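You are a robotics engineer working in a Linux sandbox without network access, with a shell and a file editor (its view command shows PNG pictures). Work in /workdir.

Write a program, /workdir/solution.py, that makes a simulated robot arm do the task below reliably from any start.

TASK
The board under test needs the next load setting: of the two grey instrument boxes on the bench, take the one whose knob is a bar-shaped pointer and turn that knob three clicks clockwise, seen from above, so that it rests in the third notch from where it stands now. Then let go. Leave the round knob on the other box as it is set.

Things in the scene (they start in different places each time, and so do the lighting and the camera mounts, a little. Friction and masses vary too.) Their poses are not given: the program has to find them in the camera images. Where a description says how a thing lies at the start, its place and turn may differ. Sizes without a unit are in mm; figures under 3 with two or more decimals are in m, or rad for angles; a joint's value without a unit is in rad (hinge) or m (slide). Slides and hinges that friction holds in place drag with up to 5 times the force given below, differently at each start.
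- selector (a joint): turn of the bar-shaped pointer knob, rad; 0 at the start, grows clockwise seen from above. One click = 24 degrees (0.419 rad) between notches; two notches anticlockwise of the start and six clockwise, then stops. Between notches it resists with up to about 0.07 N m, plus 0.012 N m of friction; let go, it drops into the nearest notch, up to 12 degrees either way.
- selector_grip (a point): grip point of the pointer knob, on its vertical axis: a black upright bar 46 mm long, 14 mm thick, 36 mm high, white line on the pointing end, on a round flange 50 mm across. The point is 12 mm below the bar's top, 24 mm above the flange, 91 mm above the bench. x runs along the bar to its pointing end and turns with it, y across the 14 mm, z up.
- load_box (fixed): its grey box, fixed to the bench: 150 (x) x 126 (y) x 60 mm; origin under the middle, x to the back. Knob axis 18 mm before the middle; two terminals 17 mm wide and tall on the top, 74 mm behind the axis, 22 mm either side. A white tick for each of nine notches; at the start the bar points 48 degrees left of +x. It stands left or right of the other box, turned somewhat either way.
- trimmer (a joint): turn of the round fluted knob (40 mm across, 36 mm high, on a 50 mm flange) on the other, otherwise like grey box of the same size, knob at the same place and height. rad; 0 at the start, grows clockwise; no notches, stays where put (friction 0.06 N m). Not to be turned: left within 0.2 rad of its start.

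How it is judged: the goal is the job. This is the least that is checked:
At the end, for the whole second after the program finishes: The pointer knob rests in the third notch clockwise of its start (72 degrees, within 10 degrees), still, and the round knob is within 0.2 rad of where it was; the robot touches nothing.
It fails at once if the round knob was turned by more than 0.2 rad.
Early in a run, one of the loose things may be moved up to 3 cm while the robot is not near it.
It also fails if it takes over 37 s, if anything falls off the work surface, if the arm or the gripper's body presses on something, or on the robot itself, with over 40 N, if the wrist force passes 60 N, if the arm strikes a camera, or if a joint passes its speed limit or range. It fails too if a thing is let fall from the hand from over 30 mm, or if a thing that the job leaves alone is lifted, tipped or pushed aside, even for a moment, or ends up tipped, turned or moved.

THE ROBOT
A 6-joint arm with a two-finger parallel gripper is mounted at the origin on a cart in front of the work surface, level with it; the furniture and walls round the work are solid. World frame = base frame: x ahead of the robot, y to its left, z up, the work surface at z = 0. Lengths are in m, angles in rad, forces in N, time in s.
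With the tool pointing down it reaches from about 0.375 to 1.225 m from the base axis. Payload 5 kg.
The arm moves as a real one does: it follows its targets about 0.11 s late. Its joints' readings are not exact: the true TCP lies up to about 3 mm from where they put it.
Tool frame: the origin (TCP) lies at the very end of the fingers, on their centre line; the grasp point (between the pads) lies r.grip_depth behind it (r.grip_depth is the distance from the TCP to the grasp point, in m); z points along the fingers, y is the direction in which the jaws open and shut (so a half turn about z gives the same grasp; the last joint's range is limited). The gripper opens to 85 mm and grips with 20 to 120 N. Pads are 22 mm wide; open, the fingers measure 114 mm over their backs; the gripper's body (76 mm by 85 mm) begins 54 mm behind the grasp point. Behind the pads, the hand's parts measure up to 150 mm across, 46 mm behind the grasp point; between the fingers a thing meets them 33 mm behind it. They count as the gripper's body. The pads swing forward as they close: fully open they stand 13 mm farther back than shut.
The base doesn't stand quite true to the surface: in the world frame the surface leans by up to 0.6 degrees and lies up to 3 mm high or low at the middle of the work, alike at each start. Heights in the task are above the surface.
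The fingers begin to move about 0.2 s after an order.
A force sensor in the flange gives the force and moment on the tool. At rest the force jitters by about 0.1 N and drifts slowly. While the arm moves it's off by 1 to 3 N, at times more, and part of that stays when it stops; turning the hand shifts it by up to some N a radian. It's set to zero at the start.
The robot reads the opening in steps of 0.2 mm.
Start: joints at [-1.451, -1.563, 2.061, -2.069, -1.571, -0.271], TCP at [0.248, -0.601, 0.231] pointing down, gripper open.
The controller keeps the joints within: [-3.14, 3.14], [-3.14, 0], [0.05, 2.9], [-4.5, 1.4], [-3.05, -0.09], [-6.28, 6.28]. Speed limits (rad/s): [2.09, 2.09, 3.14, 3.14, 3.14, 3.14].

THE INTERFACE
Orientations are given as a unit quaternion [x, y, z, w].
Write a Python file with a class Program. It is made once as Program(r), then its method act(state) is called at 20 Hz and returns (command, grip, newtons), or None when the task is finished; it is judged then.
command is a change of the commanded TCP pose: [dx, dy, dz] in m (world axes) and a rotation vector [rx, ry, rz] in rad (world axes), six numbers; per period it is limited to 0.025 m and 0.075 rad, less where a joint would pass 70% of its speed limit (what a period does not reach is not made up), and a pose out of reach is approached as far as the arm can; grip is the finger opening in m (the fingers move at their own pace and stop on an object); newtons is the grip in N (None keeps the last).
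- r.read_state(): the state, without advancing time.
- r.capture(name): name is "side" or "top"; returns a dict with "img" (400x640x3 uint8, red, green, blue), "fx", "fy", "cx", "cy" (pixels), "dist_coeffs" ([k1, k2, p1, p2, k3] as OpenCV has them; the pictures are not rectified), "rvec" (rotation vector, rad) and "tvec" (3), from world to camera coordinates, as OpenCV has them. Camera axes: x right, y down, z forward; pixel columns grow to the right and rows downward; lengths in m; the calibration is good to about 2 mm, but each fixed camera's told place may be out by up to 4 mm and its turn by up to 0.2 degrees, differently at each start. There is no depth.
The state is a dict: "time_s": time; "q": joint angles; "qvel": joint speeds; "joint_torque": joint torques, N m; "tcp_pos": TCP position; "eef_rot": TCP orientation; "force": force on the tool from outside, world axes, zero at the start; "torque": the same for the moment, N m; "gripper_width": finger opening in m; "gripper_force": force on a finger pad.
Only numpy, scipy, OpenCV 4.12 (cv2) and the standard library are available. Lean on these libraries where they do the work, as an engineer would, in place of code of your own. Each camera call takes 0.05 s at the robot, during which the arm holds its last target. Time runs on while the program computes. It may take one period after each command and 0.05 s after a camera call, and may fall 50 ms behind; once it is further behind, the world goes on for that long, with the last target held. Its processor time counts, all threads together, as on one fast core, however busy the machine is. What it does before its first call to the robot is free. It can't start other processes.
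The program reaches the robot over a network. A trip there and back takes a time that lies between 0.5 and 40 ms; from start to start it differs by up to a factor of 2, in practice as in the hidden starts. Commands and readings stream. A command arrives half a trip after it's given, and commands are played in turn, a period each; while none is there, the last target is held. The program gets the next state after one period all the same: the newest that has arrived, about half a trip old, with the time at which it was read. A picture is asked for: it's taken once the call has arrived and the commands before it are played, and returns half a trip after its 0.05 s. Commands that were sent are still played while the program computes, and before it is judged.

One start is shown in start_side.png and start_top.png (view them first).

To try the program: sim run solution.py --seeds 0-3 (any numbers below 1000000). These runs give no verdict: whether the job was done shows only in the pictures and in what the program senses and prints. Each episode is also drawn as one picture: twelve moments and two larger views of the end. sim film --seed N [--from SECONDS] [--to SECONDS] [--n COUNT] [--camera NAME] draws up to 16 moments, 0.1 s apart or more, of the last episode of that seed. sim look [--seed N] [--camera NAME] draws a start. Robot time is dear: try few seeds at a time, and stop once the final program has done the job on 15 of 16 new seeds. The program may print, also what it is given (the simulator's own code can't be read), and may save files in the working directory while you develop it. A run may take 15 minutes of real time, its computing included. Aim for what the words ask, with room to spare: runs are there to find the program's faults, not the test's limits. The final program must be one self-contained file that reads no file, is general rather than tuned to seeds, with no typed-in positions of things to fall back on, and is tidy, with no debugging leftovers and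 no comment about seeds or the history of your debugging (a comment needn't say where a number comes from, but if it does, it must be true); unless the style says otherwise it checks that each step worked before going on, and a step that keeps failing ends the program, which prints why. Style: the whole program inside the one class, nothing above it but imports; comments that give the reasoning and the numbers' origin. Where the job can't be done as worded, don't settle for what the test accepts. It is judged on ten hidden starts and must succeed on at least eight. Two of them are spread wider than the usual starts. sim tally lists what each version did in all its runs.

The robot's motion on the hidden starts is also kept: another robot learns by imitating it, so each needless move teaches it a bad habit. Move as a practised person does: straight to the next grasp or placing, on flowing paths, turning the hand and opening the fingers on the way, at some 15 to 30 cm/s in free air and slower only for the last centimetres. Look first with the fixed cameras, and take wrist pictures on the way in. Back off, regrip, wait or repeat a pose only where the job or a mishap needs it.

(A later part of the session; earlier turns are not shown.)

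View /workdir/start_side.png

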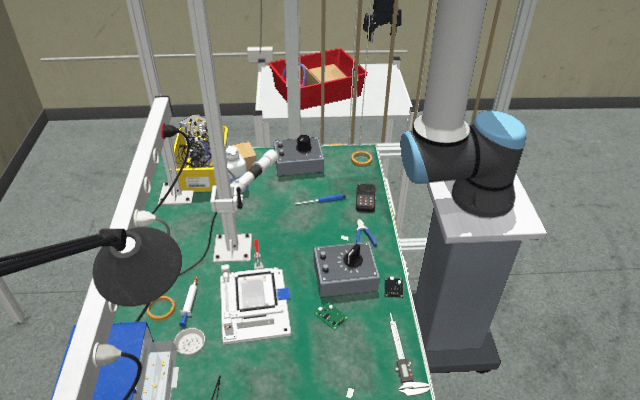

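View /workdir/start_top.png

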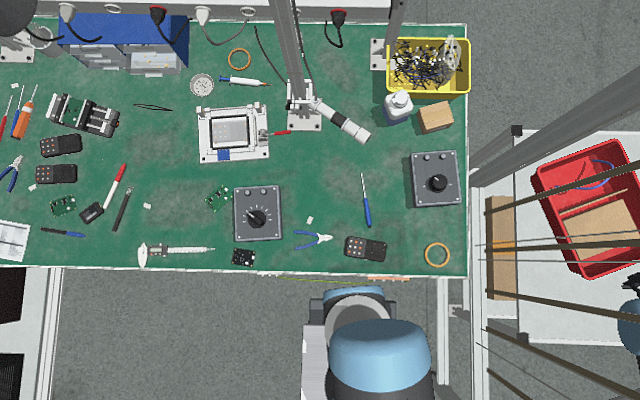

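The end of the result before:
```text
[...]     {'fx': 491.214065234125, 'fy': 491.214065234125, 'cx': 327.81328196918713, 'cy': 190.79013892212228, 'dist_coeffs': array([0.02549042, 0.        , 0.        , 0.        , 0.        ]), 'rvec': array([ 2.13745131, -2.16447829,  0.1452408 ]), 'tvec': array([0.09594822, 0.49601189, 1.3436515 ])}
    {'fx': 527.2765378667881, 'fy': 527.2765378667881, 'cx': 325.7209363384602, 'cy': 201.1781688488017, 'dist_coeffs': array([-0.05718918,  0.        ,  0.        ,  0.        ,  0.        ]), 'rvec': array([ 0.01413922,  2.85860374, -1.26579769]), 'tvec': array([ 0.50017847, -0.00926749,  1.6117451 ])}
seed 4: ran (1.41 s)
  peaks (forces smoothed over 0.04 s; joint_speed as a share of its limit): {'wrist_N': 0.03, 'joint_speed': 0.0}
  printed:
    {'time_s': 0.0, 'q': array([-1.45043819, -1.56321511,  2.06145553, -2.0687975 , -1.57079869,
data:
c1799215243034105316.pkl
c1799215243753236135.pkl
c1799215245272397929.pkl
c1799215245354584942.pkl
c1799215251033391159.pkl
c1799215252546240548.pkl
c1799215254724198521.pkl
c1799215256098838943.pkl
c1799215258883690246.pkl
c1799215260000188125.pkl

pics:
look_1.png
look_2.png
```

```bash
cd /workdir; sim tally; cat > v.py <<'E'
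import pickle,glob,cv2,numpy as np
D=[pickle.load(open(f,'rb')) for f in sorted(glob.glob('data/*.pkl'))]
def K(c): return np.array([[c['fx'],0,c['cx']],[0,c['fy'],c['cy']],[0,0,1]])
def proj(c,P): return cv2.projectPoints(np.asarray(P,float).reshape(-1,3),c['rvec'],c['tvec'],K(c),c['dist_coeffs'])[0].reshape(-1,2)
def cen(c): return -cv2.Rodrigues(c['rvec'])[0].T@c['tvec']
def ortho(c,z,x0=.25,x1=.75,y0=-.45,y1=.45,res=.001):
    xs=np.arange(x1,x0,-res); ys=np.arange(y1,y0,-res)
    X,Y=np.meshgrid(xs,ys,indexing='ij')
    uv=proj(c,np.stack([X,Y,X*0+z],-1)).reshape(*X.shape,2).astype('f4')
    return cv2.remap(c['img'],uv[...,0],uv[...,1],cv2.INTER_CUBIC)
if __name__=='__main__':
    for d in D: print(cen(d['top']),cen(d['side']))
    o=[ortho(d['top'],.06,res=.0015) for d in D]
    o+= [o[0]*0]*(12-len(o))
    cv2.imwrite('pics/o.png',np.vstack([np.hstack(o[i:i+3]) for i in range(0,12,3)])[...,::-1])
    for n in('top','side'): cv2.imwrite('pics/big_%s.png'%n,cv2.resize(D[0][n]['img'],None,fx=3,fy=3,interpolation=cv2.INTER_CUBIC)[...,::-1])
E
python v.py
```

View /workdir/pics/o.png

View /workdir/pics/big_top.png

View /workdir/pics/big_side.png

```text
version 1, cap.py: 12 runs, on seeds 0-11; peak wrist force 0 N, highest fall 0 mm, largest shift of a thing to be left alone 0 mm
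The program as it stands hasn't run.
[0.29568642 0.09063492 1.40296418] [0.55084337 1.195545   1.07501699]
[0.31141924 0.09709548 1.37645102] [0.54626809 1.20185093 1.08021511]
[0.30914237 0.10855263 1.37927903] [0.52895954 1.1965582  1.05710932]
[0.31121285 0.09006573 1.39845198] [0.52848524 1.19218005 1.07116606]
[0.31322298 0.0955824  1.37394595] [0.53537336 1.20381175 1.08061038]
[0.28673658 0.09624785 1.40311475] [0.55846761 1.19179166 1.06514092]
[0.29540529 0.07702311 1.40274207] [0.53241355 1.18971255 1.07981525]
[0.31327806 0.10706268 1.37263142] [0.5313142  1.17640036 1.05024987]
[0.28574826 0.1036144  1.392968  ] [0.55786553 1.20582932 1.0729409 ]
[0.28310992 0.09032533 1.39907792] [0.5480334 1.1762127 1.0649588]
[0.29916714 0.09373025 1.40630799] [0.54374536 1.21508167 1.05569705]
[0.28902692 0.09469006 1.37336072] [0.53348677 1.19407012 1.06002945]
```

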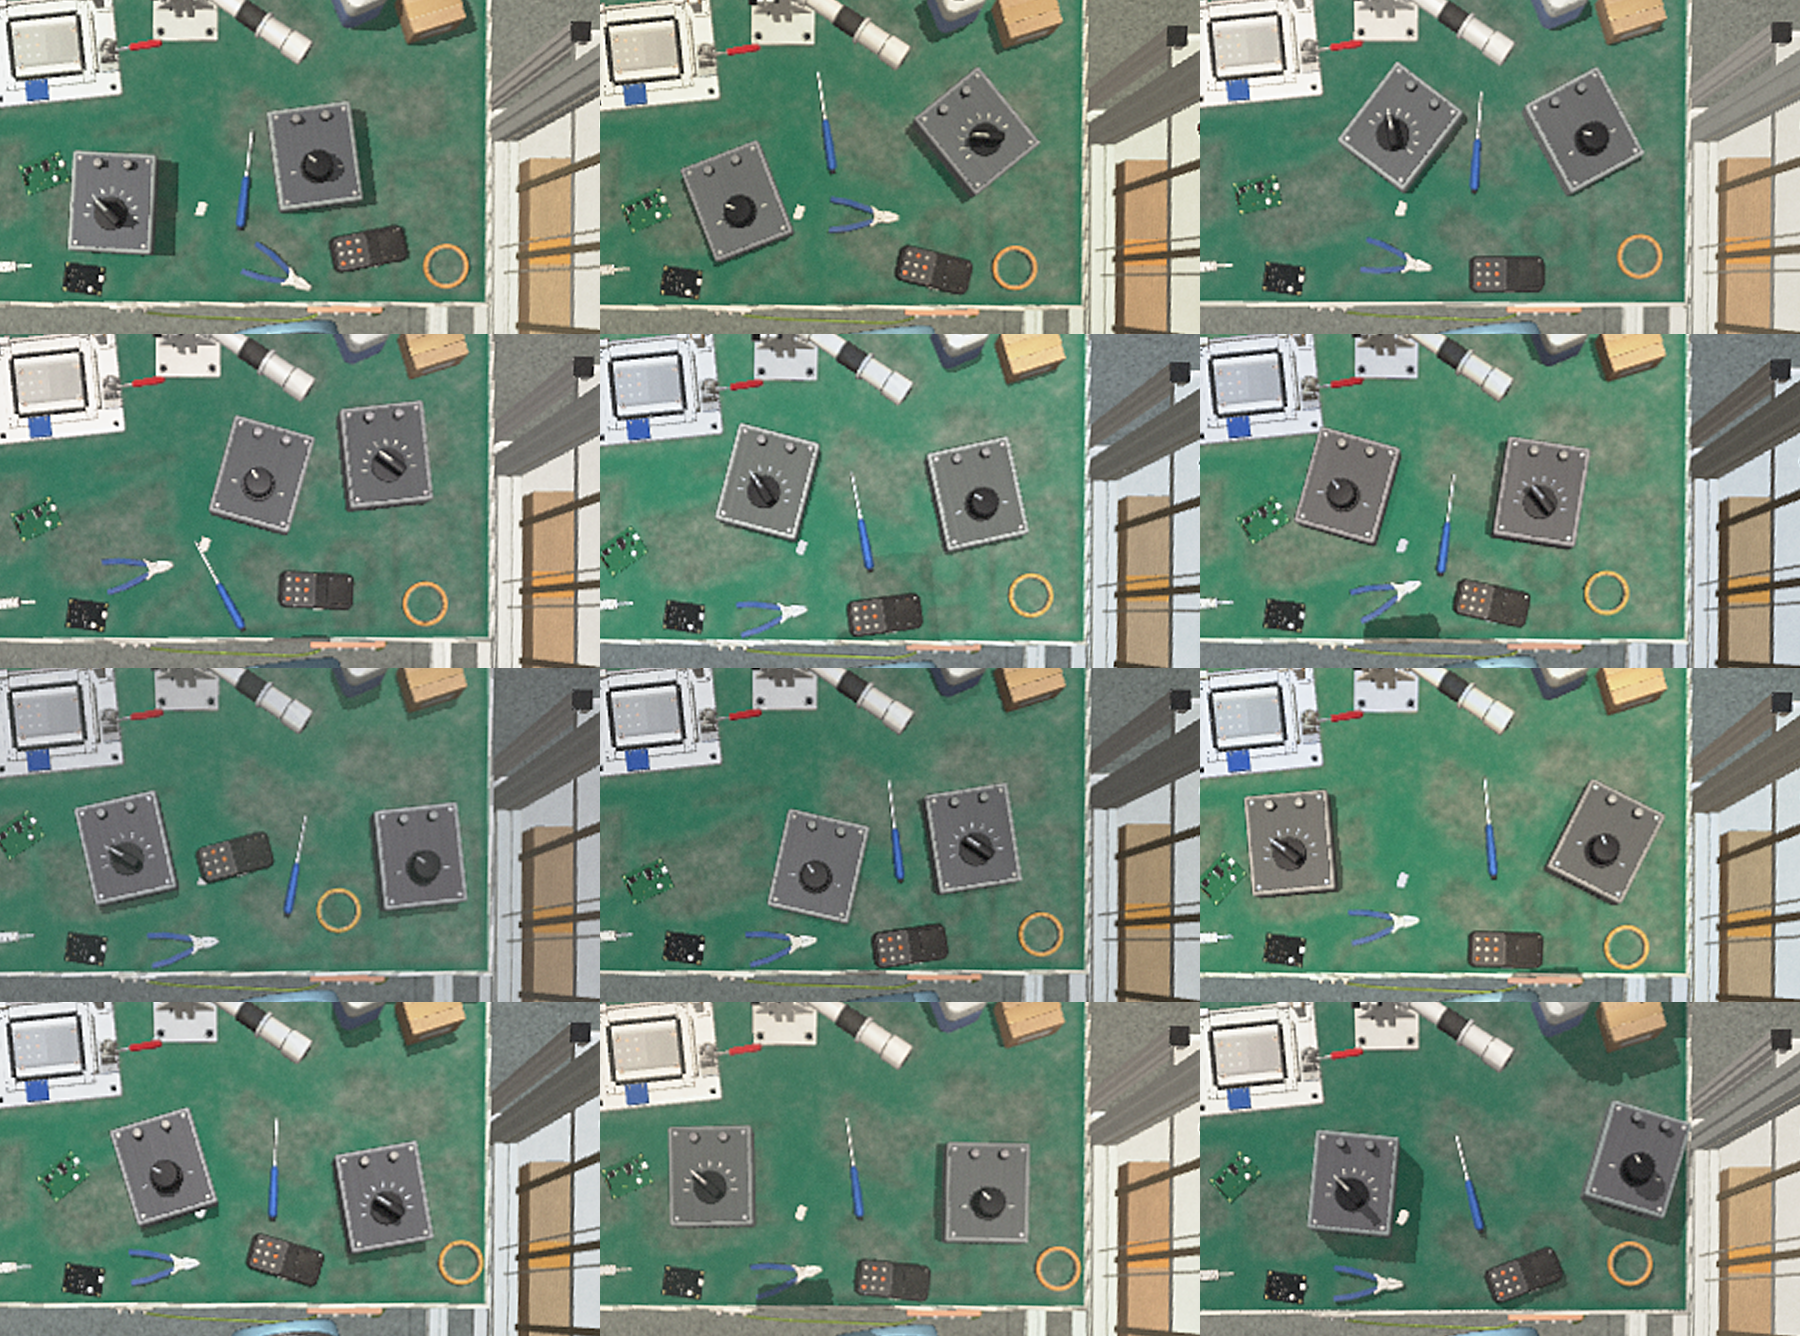

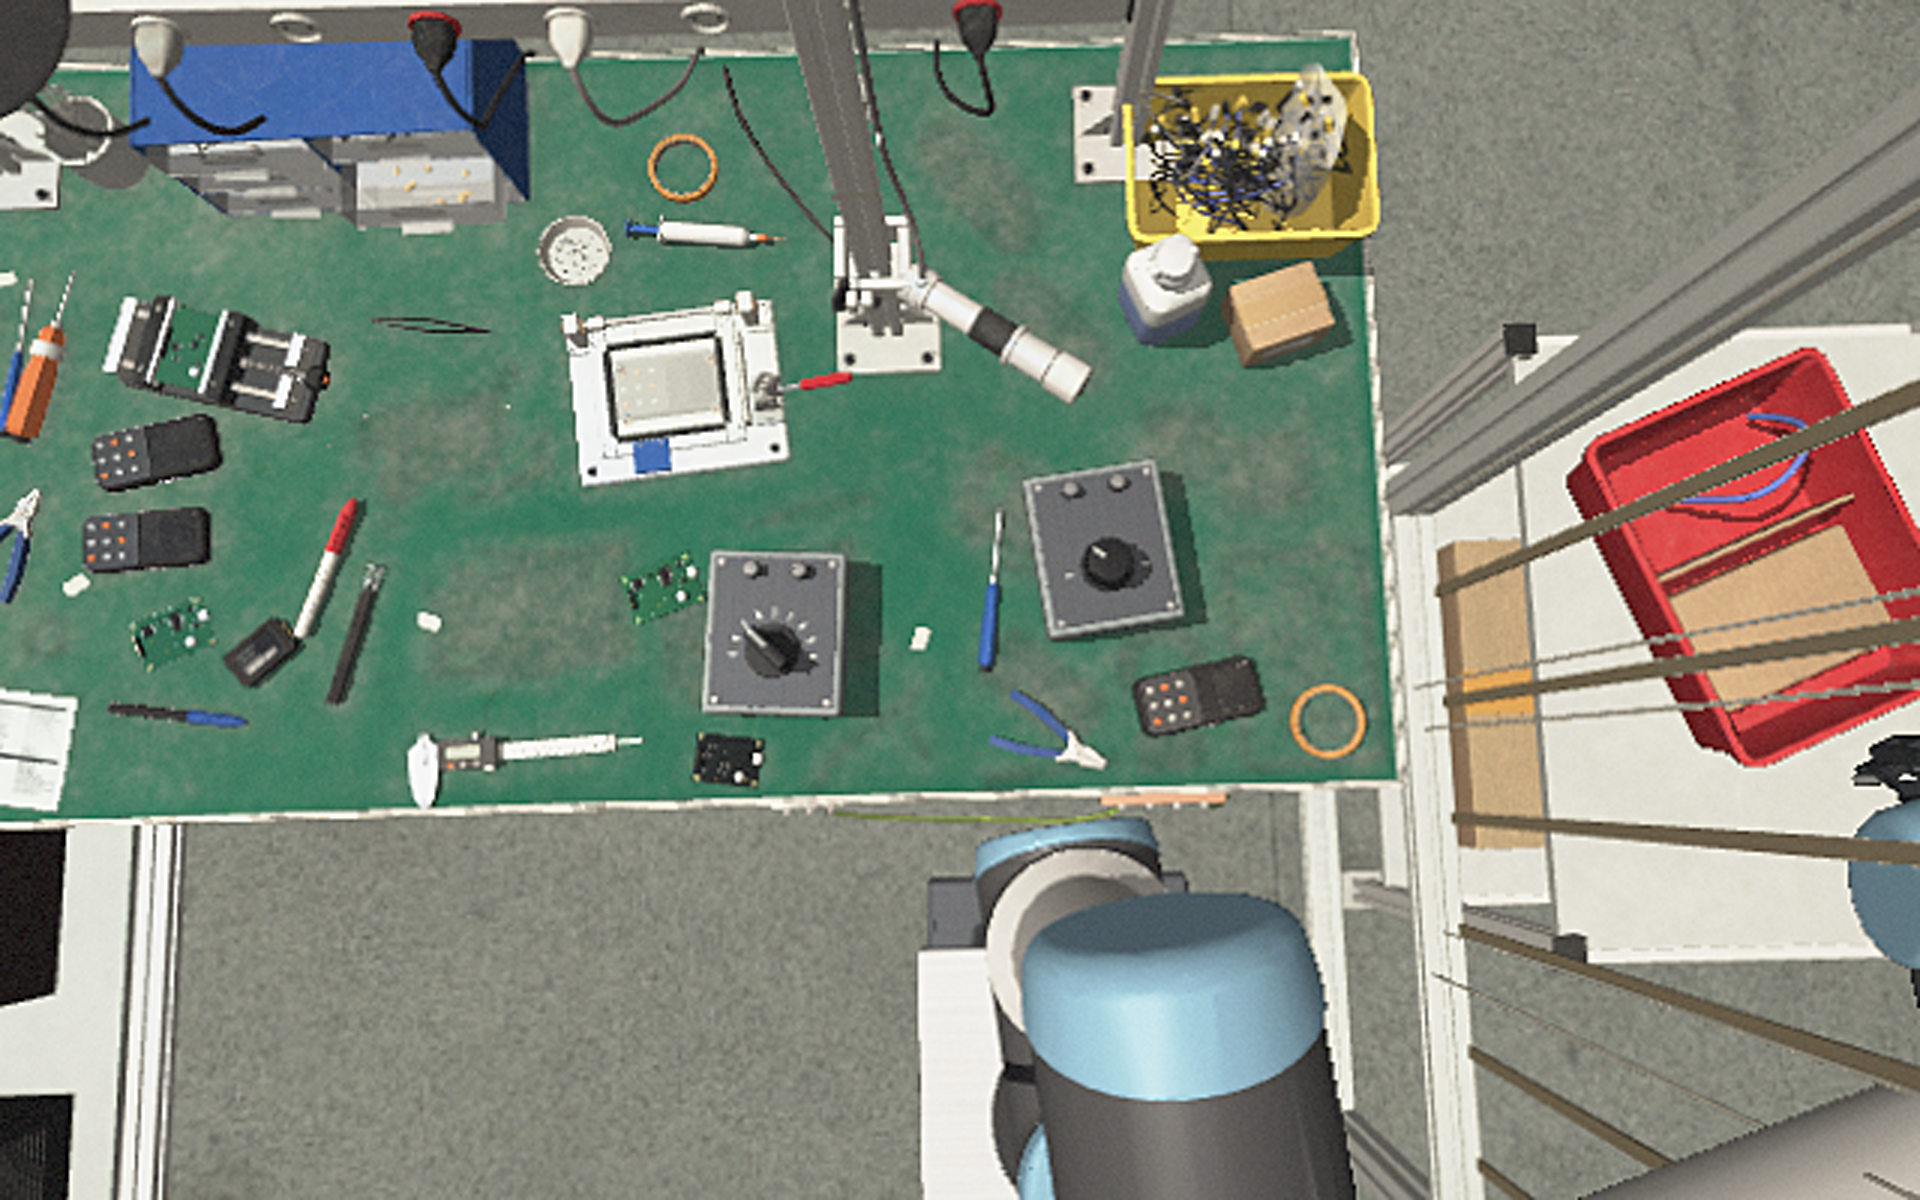

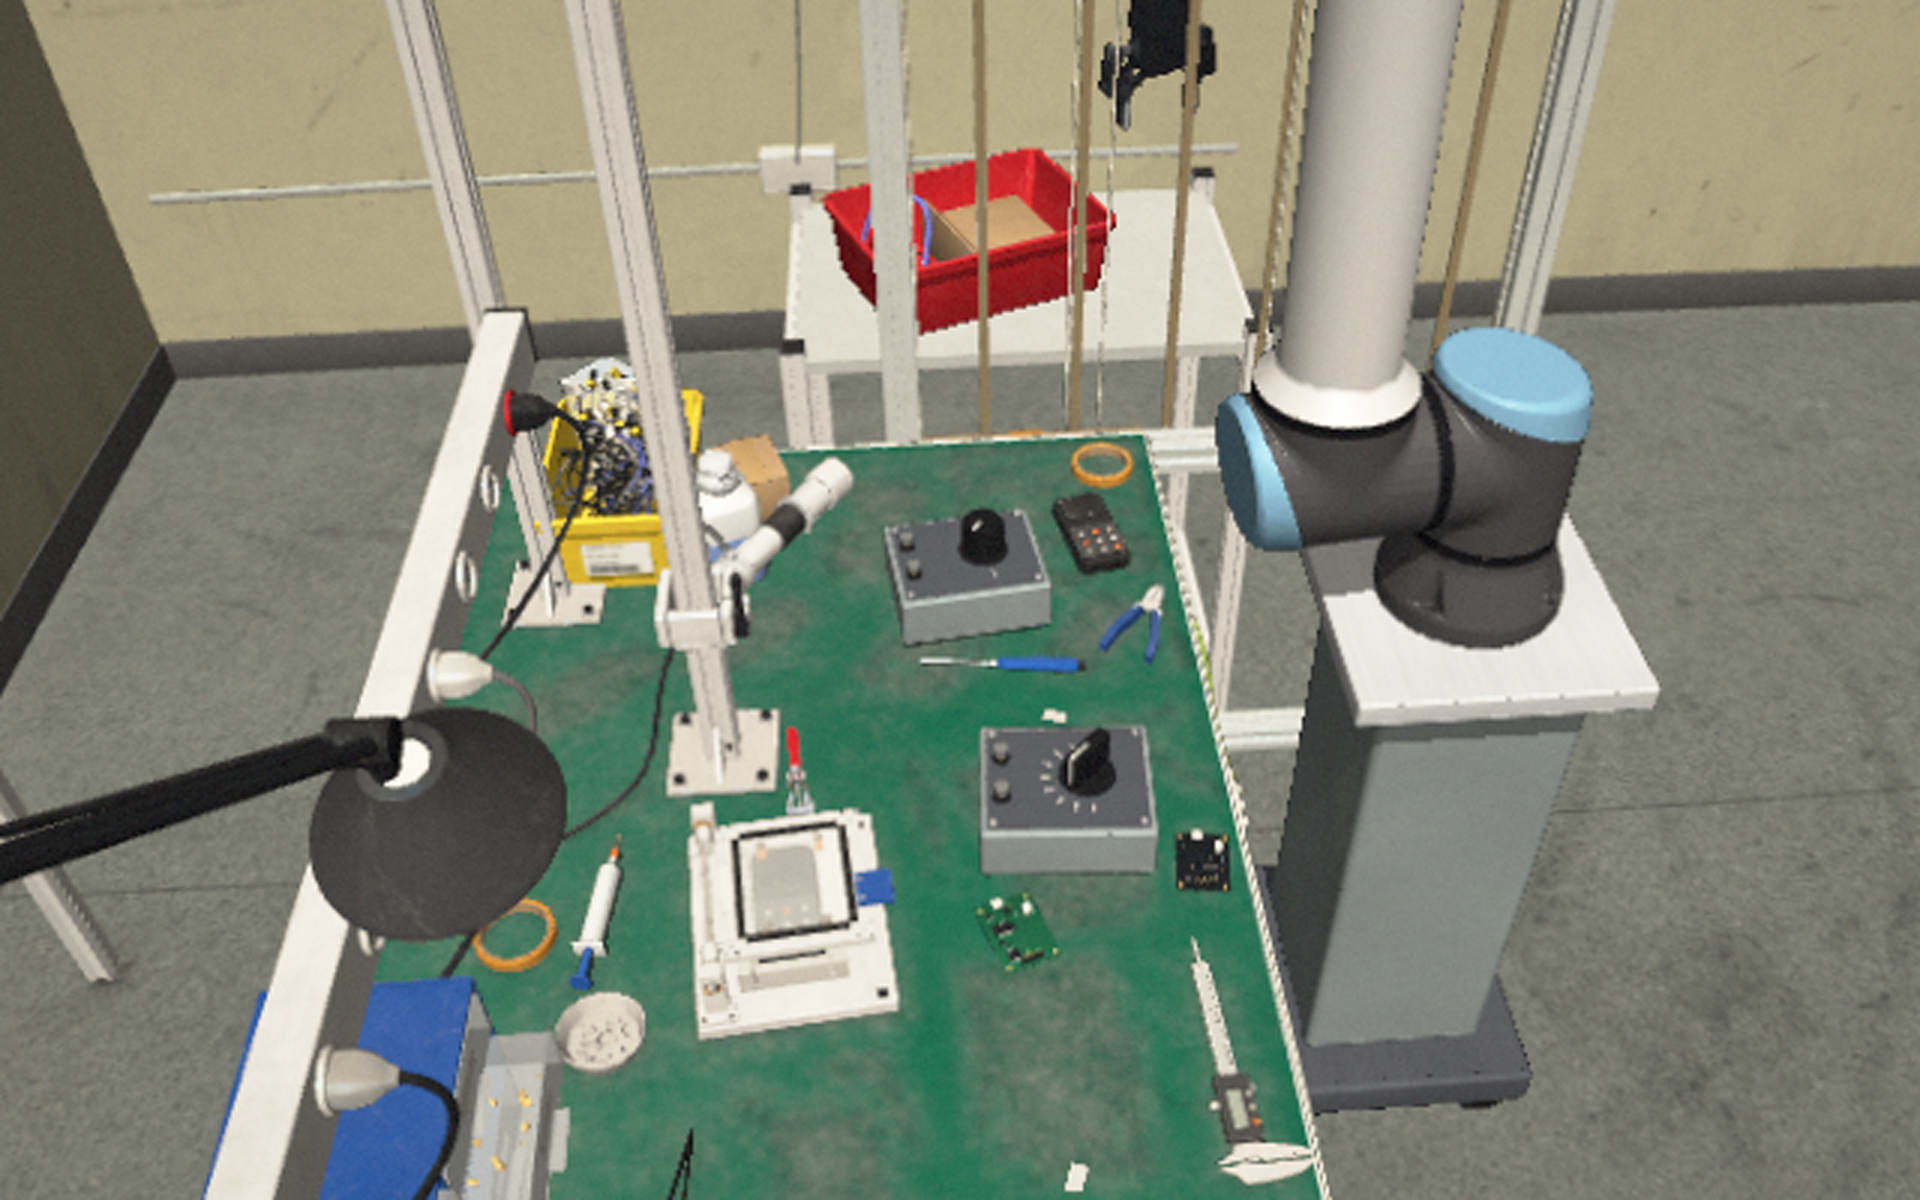

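```bash
cd /workdir; ls pics; sim film --seed 0 --n 2; sim look --seed 0 --camera foo; ls pics
```

```text
big_side.png
big_top.png
look_1.png
look_2.png
o.png
picture: /workdir/pics/part_0_0.png
big_side.png
big_top.png
look_1.png
look_2.png
o.png
part_0_0.png
refused: cameras: side, top
```

View /workdir/pics/part_0_0.png

```bash
cd /workdir; cat > v2.py <<'E'
from v import *
# images resampled onto the vertical plane y=Y, averaged over starts
def plane(c,Y):
    xs=np.arange(-.3,.9,.0015); zs=np.arange(1.0,-.2,-.0015)
    Z,X=np.meshgrid(zs,xs,indexing='ij')
    uv=proj(c,np.stack([X,X*0+Y,Z],-1)).reshape(*X.shape,2).astype('f4')
    return cv2.remap(c['img'],uv[...,0],uv[...,1],cv2.INTER_CUBIC)
d=D[0]
def tri(a,b):
    A=[];B=[]
    for c,p in((d['top'],a),(d['side'],b)):
        n=cv2.undistortPoints(np.array([[p]],float)/3-1/3,K(c),c['dist_coeffs'])[0,0]
        v=cv2.Rodrigues(c['rvec'])[0].T@[*n,1]; v/=np.linalg.norm(v); M=np.eye(3)-np.outer(v,v); A.append(M);B.append(M@cen(c))
    p=np.linalg.lstsq(np.vstack(A),np.hstack(B),rcond=None); return p[0].round(3),np.sqrt(p[1])
print('scope tip',tri((1080,385),(838,470)))
print('scope root',tri((915,290),(735,570)))
print('bottle',tri((1178,255),(716,462)))
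print('rod1',tri((1440,590),(985,435)))
print('rod2',tri((1450,702),(1075,430)))
print('rod3',tri((1455,818),(1167,425)))
print('post',tri((1400,495),(900,440)))
cv2.imwrite('pics/p.png',np.hstack([plane(d[n],-.345) for n in('top','side')])[...,::-1])
E
python v2.py
```

View /workdir/pics/p.png

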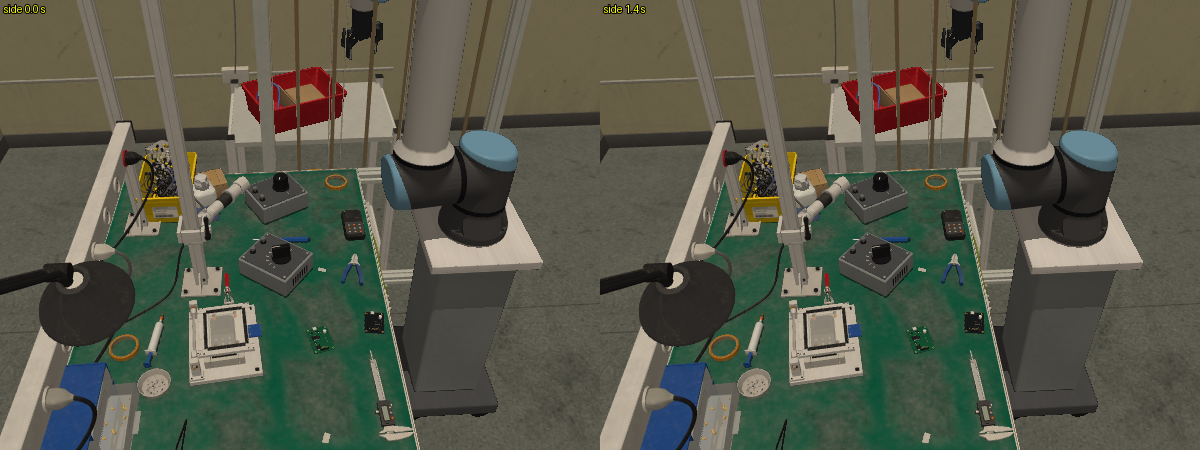

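```text
scope tip (array([0.637, 0.002, 0.182]), array([8.97422256e-05]))
scope root (array([0.726, 0.141, 0.184]), array([0.00045678]))
bottle (array([ 0.767, -0.094,  0.13 ]), array([0.00320609]))
rod1 (array([ 0.482, -0.364, -0.052]), array([5.00521494e-05]))
rod2 (array([ 0.372, -0.366, -0.054]), array([0.00100836]))
rod3 (array([ 0.26 , -0.361, -0.051]), array([0.00148044]))
post (array([ 0.58 , -0.324, -0.025]), array([0.00734176]))
```

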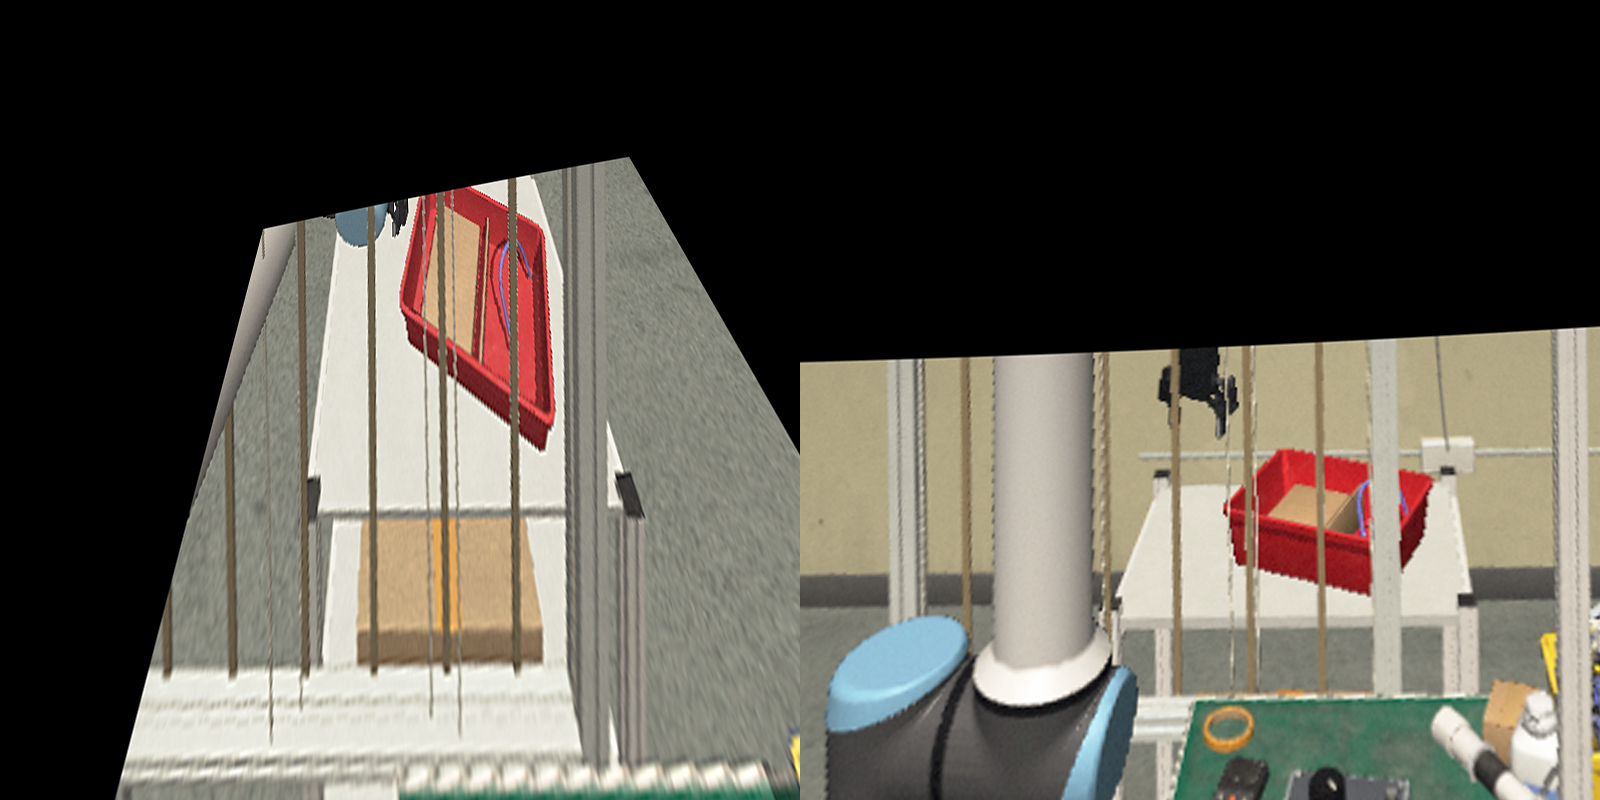

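```bash
cd /workdir; cat > probe.py <<'E'
import numpy as np
class Program:
    def __init__(s, r):
        s.r=r; s.k=0
    def act(s, st):
        s.k+=1
        if s.k==1: s.p=st['tcp_pos'].copy()
        t=st['joint_torque']
        if s.k%4==1: print(round(st['time_s'],2),st['q'][0].round(4),t.round(1),st['force'].round(1))
        if s.k<10: return np.zeros(6),.085,None
        if abs(t[0])>30 or s.k>170: print('stop',t); return None
        a=0.001 if s.k<90 else 0.002
        c,n=np.cos(a),np.sin(a)
        p=np.array([c*s.p[0]-n*s.p[1],n*s.p[0]+c*s.p[1],s.p[2]]); d=p-s.p; s.p=p
        return np.r_[d,0,0,a],.085,None
E
sim run probe.py --seeds 0
```

```text
seed 0: stopped at 2.83 s: the arm or the gripper's body pressed on something with over 40 N (arm forearm on guard_frame_c3) (2.83 s)
  peaks (forces smoothed over 0.04 s; joint_speed as a share of its limit): {'wrist_N': 0.12, 'joint_speed': 0.01}
  printed:
    0.0 -1.4504 [ -8.  -43.4 -42.7  -4.1  -0.    0. ] [0. 0. 0.]
    0.2 -1.4504 [ -8.  -43.5 -42.8  -4.1  -0.   -0. ] [-0.2 -0.1 -0.2]
    0.4 -1.4504 [ -8.  -43.5 -42.7  -4.1  -0.    0. ] [0.1 0.1 0. ]
    0.6 -1.4496 [  0.3 -42.8 -41.3  -4.1  -0.   -0. ] [-0.3 -0.2 -0.2]
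    0.8 -1.446 [ -0.1 -42.6 -41.3  -4.1  -0.    0. ] [-0.5  0.4 -0.1]
    1.0 -1.442 [ -0.1 -42.6 -41.3  -4.1   0.   -0. ] [-0.1  0.1 -0.5]
    1.2 -1.438 [ -0.1 -42.6 -41.3  -4.1  -0.    0. ] [-0.   0.4 -0.4]
    1.4 -1.434 [ -0.1 -42.6 -41.3  -4.1  -0.    0. ] [-0.4  0.6 -0.6]
    1.6 -1.43 [ -0.1 -42.6 -41.3  -4.1  -0.    0. ] [-0.6  0.6 -0.4]
    1.8 -1.426 [ -0.1 -42.6 -41.3  -4.1  -0.   -0. ] [-0.5  0.1 -0.4]
    2.0 -1.422 [ -0.1 -42.6 -41.3  -4.1  -0.   -0. ] [-0.5  0.1 -0.2]
    2.2 -1.4181 [ -0.1 -42.6 -41.3  -4.1  -0.   -0. ] [-1.1  0.2 -0.3]
    2.4 -1.4141 [ -0.1 -42.6 -41.3  -4.1  -0.    0. ] [-0.8  0.2 -0.6]
    2.6 -1.4101 [ -0.1 -42.6 -41.3  -4.1  -0.    0. ] [-0.7 -0.  -0.2]
    2.8 -1.4066 [ 17.5 -45.  -40.2  -4.1  -0.   -0. ] [-0.5  0.  -0.5]
seed 0 drawn, picture: /workdir/pics/film_13_0.png
1 run
```

View /workdir/pics/film_13_0.png

```bash
cd /workdir; cat > kin.py <<'E'
import numpy as np
from scipy.spatial.transform import Rotation as R
DH=[(0.1807,0,np.pi/2),(0,-0.6127,0),(0,-0.57155,0),(0.17415,0,np.pi/2),(0.11985,0,-np.pi/2),(0.11655,0,0)]
def frames(q):
    T=np.diag([-1.,-1,1,1]); out=[T]
    for (d,a,al),t in zip(DH,q):
        c,s,ca,sa=np.cos(t),np.sin(t),np.cos(al),np.sin(al)
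        T=T@np.array([[c,-s*ca,s*sa,a*c],[s,c*ca,-c*sa,a*s],[0,sa,ca,d],[0,0,0,1]]); out.append(T)
    return out
E
cat > t.py <<'E'
from kin import *; from v import *
st=D[0]['st']; F=frames(st['q'])
for f in F: print(f[:3,3].round(4))
print(F[6][:3,:3].T@(st['tcp_pos']-F[6][:3,3]), (F[6][:3,:3].T@R.from_quat(st['eef_rot']).as_matrix()).round(4))
ims=[]
for d in D:
    im=d['top']['img'][:,400:].astype(float); ims.append(cv2.resize(np.clip(im*1.1,0,255).astype('u1'),None,fx=1.3,fy=1.3))
cv2.imwrite('pics/p.png',np.vstack([np.hstack(ims[:6]),np.hstack(ims[6:])])[...,::-1])
E
python t.py
```

View /workdir/pics/p.png

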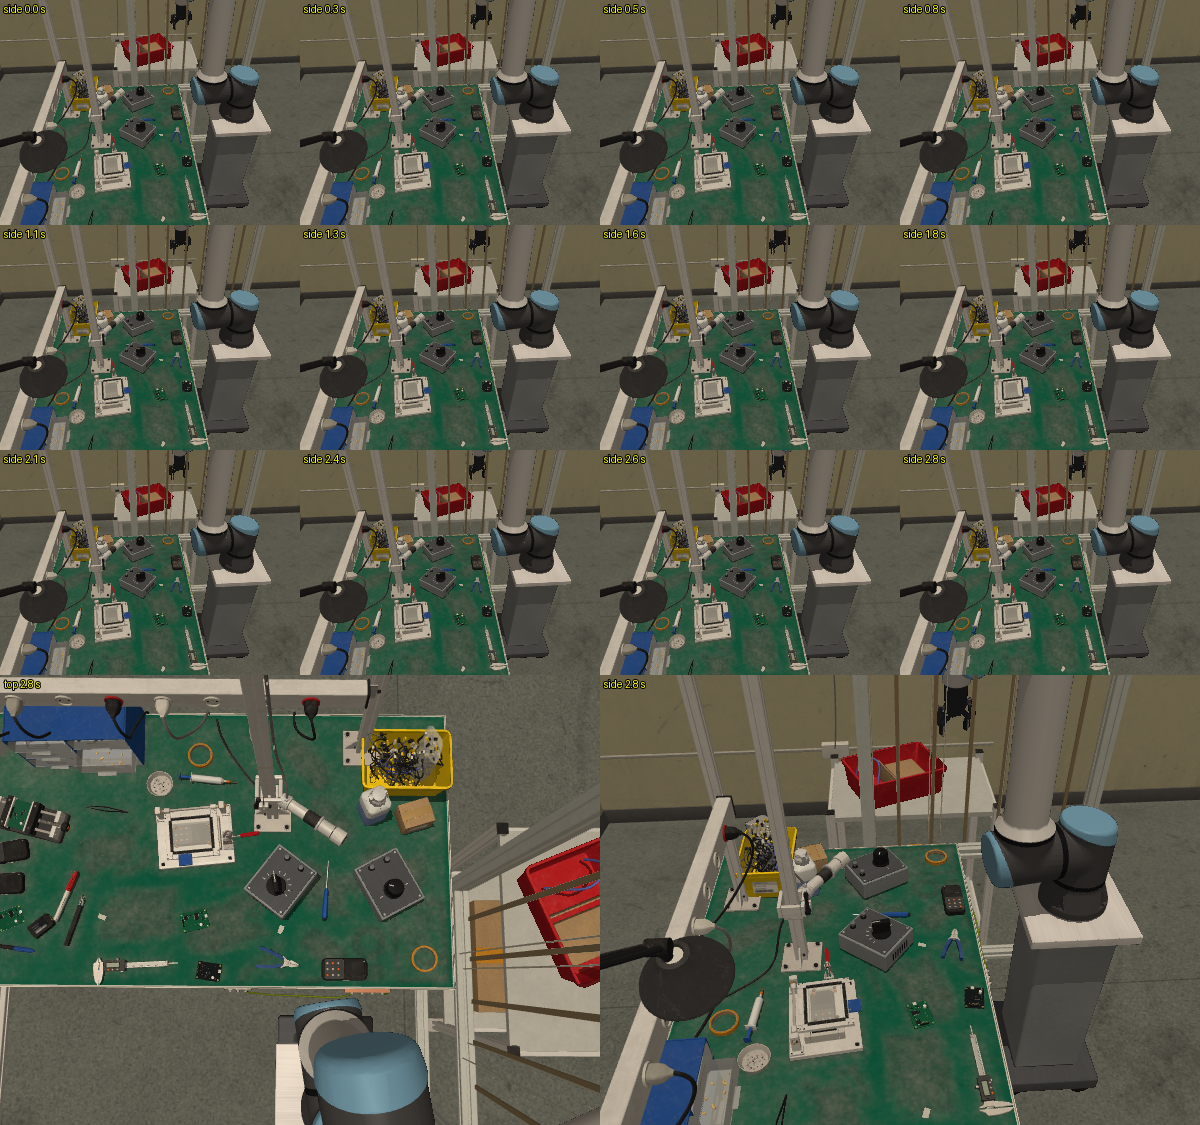

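```text
[0. 0. 0.]
[0.     0.     0.1807]
[ 6.000e-04 -4.600e-03  7.934e-01]
[ 0.0608 -0.503   0.5203]
[ 0.2337 -0.4821  0.5203]
[ 0.2481 -0.6011  0.5202]
[ 0.2481 -0.6011  0.4037]
[5.59091607e-05 3.59130438e-04 1.72537289e-01] [[ 0.  1.  0.]
 [-1.  0. -0.]
 [-0. -0.  1.]]
```

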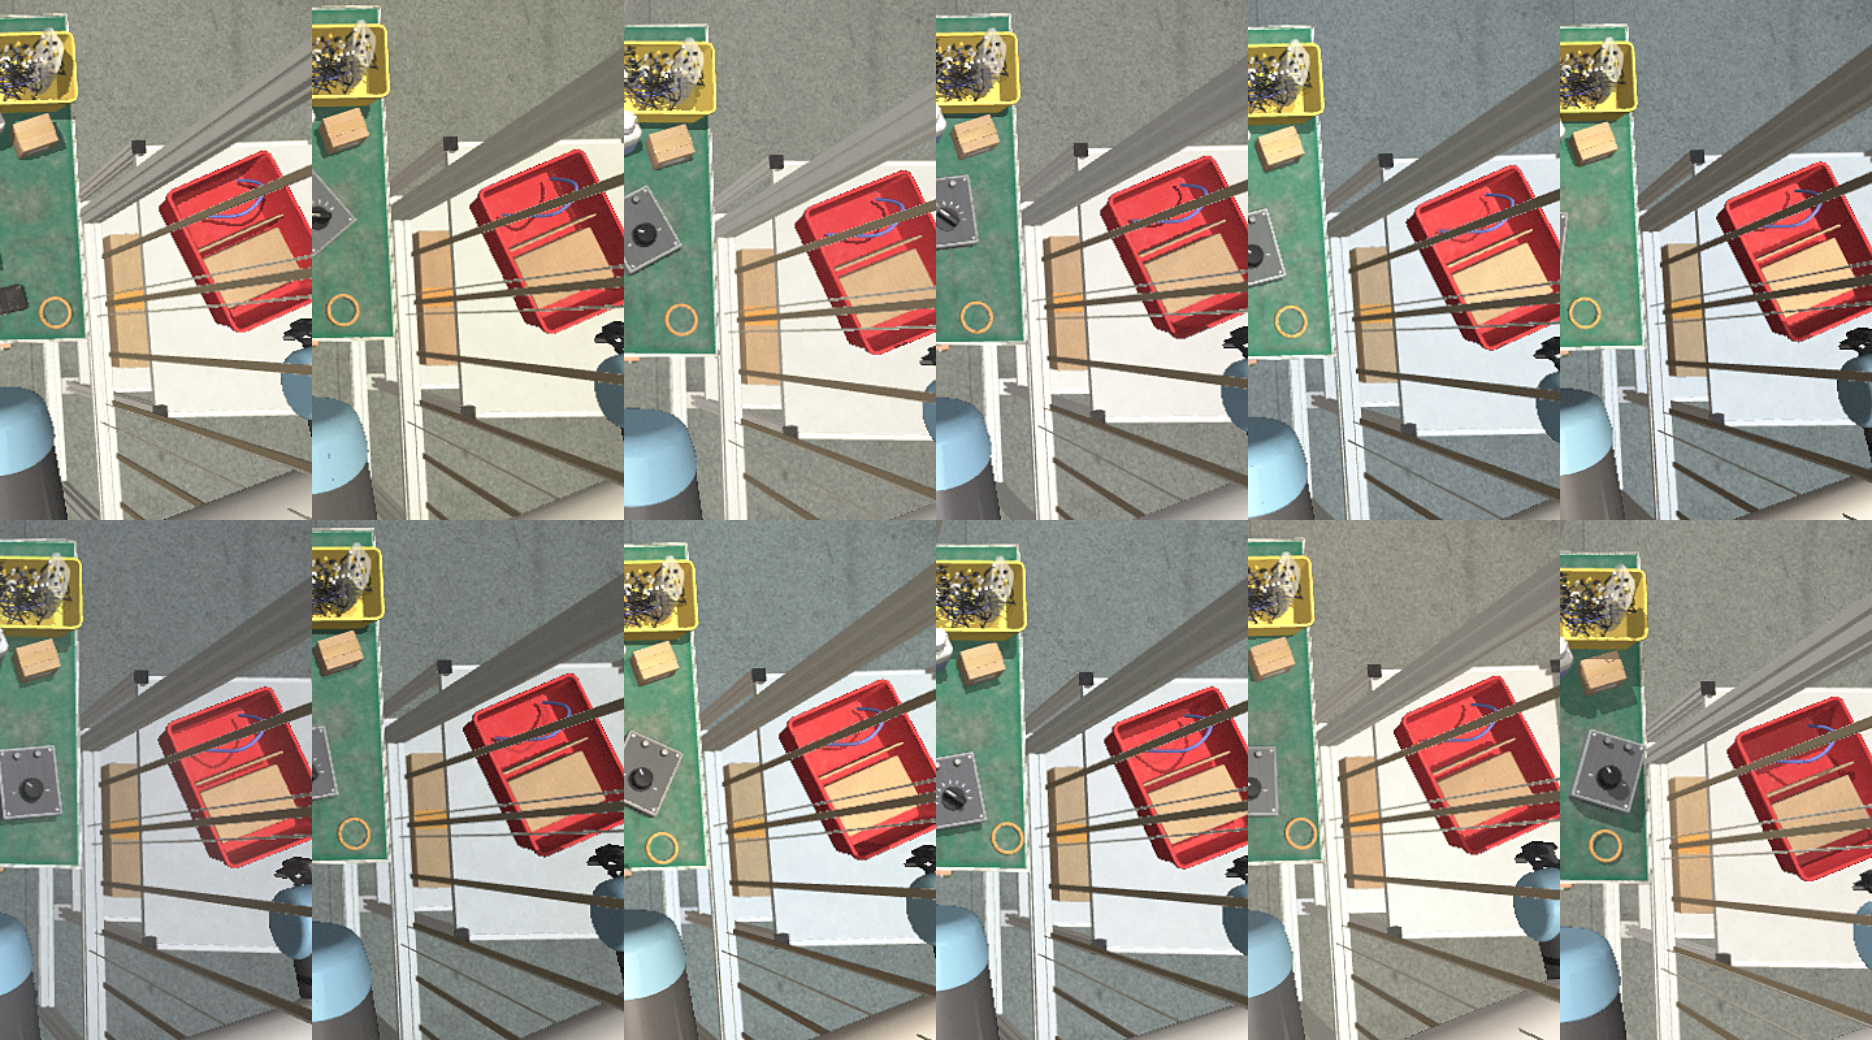

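```bash
cd /workdir; cat > mk.py <<'E'
import sys
def mk(way,every=6,extra=''):
    open('probe.py','w').write(open('kin.py').read()+'''
TOOL=np.eye(4); TOOL[:3,:3]=[[0,1,0],[-1,0,0],[0,0,1]]; TOOL[2,3]=.1725
WAY=%r
class Program:
    def __init__(s,r): s.r=r; s.g=None
    def act(s,st):
        s.st=st
        if s.g is None: s.g=s.run()
        return next(s.g,None)
    def run(s):
        q=s.st['q'].copy(); T=frames(q)[6]@TOOL; k=0
        for w,dur in WAY:
            w=np.array(w); q0=q; n=int(dur*20); prev=None
            for i in range(1,n+1):
                u=i/n; a=min(.3/dur,.5)
                u=(u*u/(2*a) if u<a else (1-a-(1-u)**2/(2*a) if u>1-a else u-a/2))/(1-a)
                q=q0+(w-q0)*u; N=frames(q)[6]@TOOL
                st=s.st; k+=1; t=st['joint_torque']
                jump=prev is not None and 10<i<n-8 and np.abs(t-prev)[:3].max()>4
                if k%%%d==0 or jump:
                    F=frames(st['q']); e,wr=F[2][:3,3],F[3][:3,3]
                    print(round(st['time_s'],2),st['q'].round(3),t.round(1),'zc',(e+(wr-e)*(-.355-e[1])/(wr[1]-e[1]))[2].round(3),'w1',wr.round(3),flush=True)
                if jump: print('contact'); return
                prev=t
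                yield np.r_[N[:3,3]-T[:3,3],R.from_matrix(N[:3,:3]@T[:3,:3].T).as_rotvec()],.085,None
                T=N
'''%(way,every))
E
python -c "
from mk import mk
mk([([-1.428,-1.563,2.061,-2.069,-1.571,-.271],.8),([-1.428,-1.50,1.75,-1.82,-1.571,-.271],1.5),([-1.428,-1.45,0.62,-0.74,-1.571,-.271],12),([-1.35,-1.45,0.62,-0.74,-1.571,-.271],4)])"
sim run probe.py --seeds 0
```

```text
seed 0: ran (15.07 s)
  peaks (forces smoothed over 0.04 s; joint_speed as a share of its limit): {'wrist_N': 0.7, 'joint_speed': 0.08}
  printed:
    0.25 [-1.449 -1.563  2.061 -2.069 -1.571 -0.271] [  1.4 -42.7 -41.1  -4.1   0.   -0. ] zc 0.601 w1 [ 0.062 -0.503  0.52 ]
    0.55 [-1.438 -1.563  2.061 -2.069 -1.571 -0.271] [ -0.3 -42.6 -41.3  -4.1  -0.   -0. ] zc 0.601 w1 [ 0.067 -0.502  0.52 ]
    0.85 [-1.429 -1.563  2.061 -2.069 -1.571 -0.271] [ -1.2 -42.3 -41.9  -4.1  -0.   -0. ] zc 0.601 w1 [ 0.072 -0.502  0.521]
    1.15 [-1.429 -1.557  2.033 -2.046 -1.571 -0.271] [ -0.5 -43.  -45.2  -3.9  -0.   -0. ] zc 0.613 w1 [ 0.073 -0.511  0.532]
    1.45 [-1.429 -1.542  1.958 -1.986 -1.571 -0.271] [ -0.2 -46.1 -43.1  -4.1  -0.   -0. ] zc 0.643 w1 [ 0.077 -0.535  0.563]
    1.75 [-1.429 -1.526  1.88  -1.924 -1.571 -0.271] [ -0.2 -48.7 -44.1  -4.1  -0.    0. ] zc 0.671 w1 [ 0.08  -0.558  0.595]
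    2.05 [-1.428 -1.511  1.802 -1.862 -1.571 -0.271] [ -0.2 -51.3 -44.4  -4.1  -0.   -0. ] zc 0.696 w1 [ 0.083 -0.578  0.628]
    2.35 [-1.429 -1.501  1.752 -1.822 -1.571 -0.271] [  0.  -52.7 -42.3  -4.3  -0.   -0. ] zc 0.711 w1 [ 0.085 -0.591  0.65 ]
    2.65 [-1.428 -1.499  1.739 -1.81  -1.571 -0.271] [ -0.3 -53.3 -46.7  -4.   -0.    0. ] zc 0.715 w1 [ 0.085 -0.593  0.656]
    2.95 [-1.428 -1.498  1.711 -1.783 -1.571 -0.271] [ -0.3 -53.2 -45.7  -4.1   0.    0. ] zc 0.724 w1 [ 0.086 -0.597  0.671]
    3.25 [-1.428 -1.497  1.682 -1.755 -1.571 -0.271] [ -0.3 -53.6 -45.9  -4.1  -0.    0. ] zc 0.733 w1 [ 0.086 -0.601  0.687]
    3.55 [-1.428 -1.496  1.653 -1.728 -1.571 -0.271] [ -0.3 -53.9 -46.2  -4.1  -0.   -0. ] zc 0.742 w1 [ 0.087 -0.604  0.702]
    3.85 [-1.428 -1.494  1.624 -1.7   -1.571 -0.271] [ -0.3 -54.2 -46.3  -4.1  -0.   -0. ] zc 0.751 w1 [ 0.087 -0.607  0.718]
    4.15 [-1.428 -1.493  1.595 -1.672 -1.571 -0.271] [ -0.3 -54.5 -46.4  -4.1  -0.    0. ] zc 0.76 w1 [ 0.087 -0.61   0.733]
    4.45 [-1.428 -1.492  1.566 -1.644 -1.571 -0.271] [ -0.3 -54.7 -46.6  -4.1  -0.    0. ] zc 0.768 w1 [ 0.088 -0.612  0.749]
    4.75 [-1.428 -1.49   1.537 -1.617 -1.571 -0.271] [ -0.3 -54.9 -46.7  -4.1  -0.    0. ] zc 0.777 w1 [ 0.088 -0.614  0.765]
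    5.05 [-1.428 -1.489  1.508 -1.589 -1.571 -0.271] [ -0.3 -55.1 -46.7  -4.1  -0.    0. ] zc 0.786 w1 [ 0.088 -0.615  0.781]
    5.35 [-1.428 -1.488  1.479 -1.561 -1.571 -0.271] [ -0.3 -55.2 -46.7  -4.1  -0.    0. ] zc 0.794 w1 [ 0.088 -0.616  0.796]
    5.65 [-1.428 -1.487  1.45  -1.534 -1.571 -0.271] [ -0.3 -55.3 -46.7  -4.1  -0.    0. ] zc 0.803 w1 [ 0.088 -0.616  0.812]
    5.95 [-1.428 -1.485  1.421 -1.506 -1.571 -0.271] [ -0.3 -55.4 -46.7  -4.1   0.   -0. ] zc 0.811 w1 [ 0.088 -0.616  0.828]
    6.25 [-1.428 -1.484  1.392 -1.478 -1.571 -0.271] [ -0.3 -55.4 -46.5  -4.1  -0.    0. ] zc 0.819 w1 [ 0.088 -0.616  0.844]
    6.55 [-1.428 -1.483  1.363 -1.45  -1.571 -0.271] [ -0.3 -55.4 -46.4  -4.1  -0.    0. ] zc 0.828 w1 [ 0.088 -0.615  0.859]
    6.85 [-1.428 -1.481  1.334 -1.423 -1.571 -0.271] [ -0.3 -55.4 -46.3  -4.1  -0.    0. ] zc 0.836 w1 [ 0.088 -0.614  0.875]
    7.15 [-1.428 -1.48   1.305 -1.395 -1.571 -0.271] [ -0.3 -55.4 -46.1  -4.1  -0.    0. ] zc 0.845 w1 [ 0.088 -0.612  0.891]
    7.45 [-1.428 -1.479  1.276 -1.367 -1.571 -0.271] [ -0.3 -55.3 -45.9  -4.   -0.   -0. ] zc 0.853 w1 [ 0.087 -0.61   0.906]
    7.75 [-1.428 -1.477  1.247 -1.339 -1.571 -0.271] [ -0.3 -55.2 -45.6  -4.1  -0.    0. ] zc 0.862 w1 [ 0.087 -0.607  0.921]
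    8.05 [-1.428 -1.476  1.218 -1.312 -1.571 -0.271] [ -0.3 -55.  -45.4  -4.1  -0.    0. ] zc 0.87 w1 [ 0.087 -0.604  0.937]
    8.35 [-1.428 -1.475  1.189 -1.284 -1.571 -0.271] [ -0.3 -54.8 -45.1  -4.1   0.    0. ] zc 0.879 w1 [ 0.086 -0.601  0.952]
    8.65 [-1.428 -1.474  1.159 -1.256 -1.571 -0.271] [ -0.3 -54.6 -44.7  -4.1  -0.   -0. ] zc 0.888 w1 [ 0.086 -0.597  0.967]
    8.95 [-1.428 -1.472  1.13  -1.229 -1.571 -0.271] [ -0.3 -54.4 -44.4  -4.1  -0.    0. ] zc 0.897 w1 [ 0.085 -0.593  0.982]
    9.25 [-1.428 -1.471  1.101 -1.201 -1.571 -0.271] [ -0.3 -54.1 -44.   -4.1  -0.    0. ] zc 0.906 w1 [ 0.084 -0.588  0.997]
    9.55 [-1.428 -1.47   1.072 -1.173 -1.571 -0.271] [ -0.3 -53.8 -43.5  -4.1  -0.    0. ] zc 0.915 w1 [ 0.084 -0.583  1.011]
    9.85 [-1.428 -1.468  1.043 -1.145 -1.571 -0.271] [ -0.3 -53.4 -43.1  -4.1   0.   -0. ] zc 0.924 w1 [ 0.083 -0.578  1.026]
    10.15 [-1.428 -1.467  1.014 -1.118 -1.571 -0.271] [ -0.3 -53.1 -42.6  -4.1  -0.   -0. ] zc 0.934 w1 [ 0.082 -0.572  1.04 ]
    10.45 [-1.429 -1.466  0.985 -1.09  -1.571 -0.271] [ -0.3 -52.7 -42.   -4.1  -0.    0. ] zc 0.943 w1 [ 0.081 -0.565  1.054]
    10.75 [-1.429 -1.464  0.956 -1.062 -1.571 -0.271] [ -0.3 -52.3 -41.5  -4.   -0.    0. ] zc 0.953 w1 [ 0.08  -0.559  1.068]
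    11.05 [-1.429 -1.463  0.927 -1.034 -1.571 -0.271] [ -0.3 -51.8 -40.9  -4.1  -0.   -0. ] zc 0.964 w1 [ 0.079 -0.552  1.082]
    11.35 [-1.429 -1.462  0.898 -1.007 -1.571 -0.271] [ -0.3 -51.3 -40.3  -4.1  -0.    0. ] zc 0.974 w1 [ 0.078 -0.544  1.095]
    11.65 [-1.429 -1.46   0.869 -0.979 -1.571 -0.271] [ -0.3 -50.8 -39.7  -4.1  -0.   -0. ] zc 0.985 w1 [ 0.077 -0.537  1.108]
    11.95 [-1.429 -1.459  0.84  -0.951 -1.571 -0.271] [ -0.3 -50.2 -39.   -4.1  -0.   -0. ] zc 0.996 w1 [ 0.076 -0.528  1.121]
    12.25 [-1.429 -1.458  0.811 -0.923 -1.571 -0.271] [ -0.3 -49.7 -38.3  -4.1  -0.   -0. ] zc 1.008 w1 [ 0.074 -0.52   1.134]
    12.55 [-1.429 -1.456  0.782 -0.896 -1.571 -0.271] [ -0.2 -49.1 -37.6  -4.1  -0.   -0. ] zc 1.02 w1 [ 0.073 -0.511  1.146]
    12.85 [-1.429 -1.455  0.752 -0.868 -1.571 -0.271] [ -0.3 -48.5 -36.9  -4.1  -0.    0. ] zc 1.033 w1 [ 0.072 -0.502  1.159]
    13.15 [-1.429 -1.454  0.723 -0.84  -1.571 -0.271] [ -0.2 -47.9 -36.   -4.1  -0.    0. ] zc 1.046 w1 [ 0.071 -0.492  1.17 ]
    13.45 [-1.429 -1.452  0.694 -0.812 -1.571 -0.271] [ -0.2 -47.2 -35.3  -4.1  -0.    0. ] zc 1.06 w1 [ 0.069 -0.483  1.182]
    13.75 [-1.429 -1.451  0.665 -0.784 -1.571 -0.271] [ -0.2 -46.5 -34.4  -4.1  -0.   -0. ] zc 1.075 w1 [ 0.068 -0.472  1.193]
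    14.05 [-1.429 -1.449  0.636 -0.757 -1.571 -0.271] [ -0.2 -45.8 -33.4  -4.1  -0.   -0. ] zc 1.09 w1 [ 0.066 -0.462  1.204]
    14.35 [-1.429 -1.449  0.617 -0.739 -1.571 -0.271] [ -0.3 -44.2 -31.8  -4.2  -0.    0. ] zc 1.1 w1 [ 0.065 -0.455  1.211]
    14.65 [-1.426 -1.449  0.616 -0.738 -1.571 -0.271] [  0.3 -45.4 -33.   -4.1  -0.   -0. ] zc 1.101 w1 [ 0.066 -0.455  1.212]
    14.95 [-1.42  -1.449  0.616 -0.738 -1.571 -0.271] [  1.2 -45.6 -33.   -4.1  -0.1  -0. ] zc 1.101 w1 [ 0.069 -0.454  1.212]
    15.0 [-1.419 -1.448  0.616 -0.738 -1.571 -0.271] [ 10.3 -47.  -33.   -4.1  -0.    0. ] zc 1.101 w1 [ 0.069 -0.454  1.211]
    contact
seed 0 drawn, picture: /workdir/pics/film_14_0.png
1 run
```

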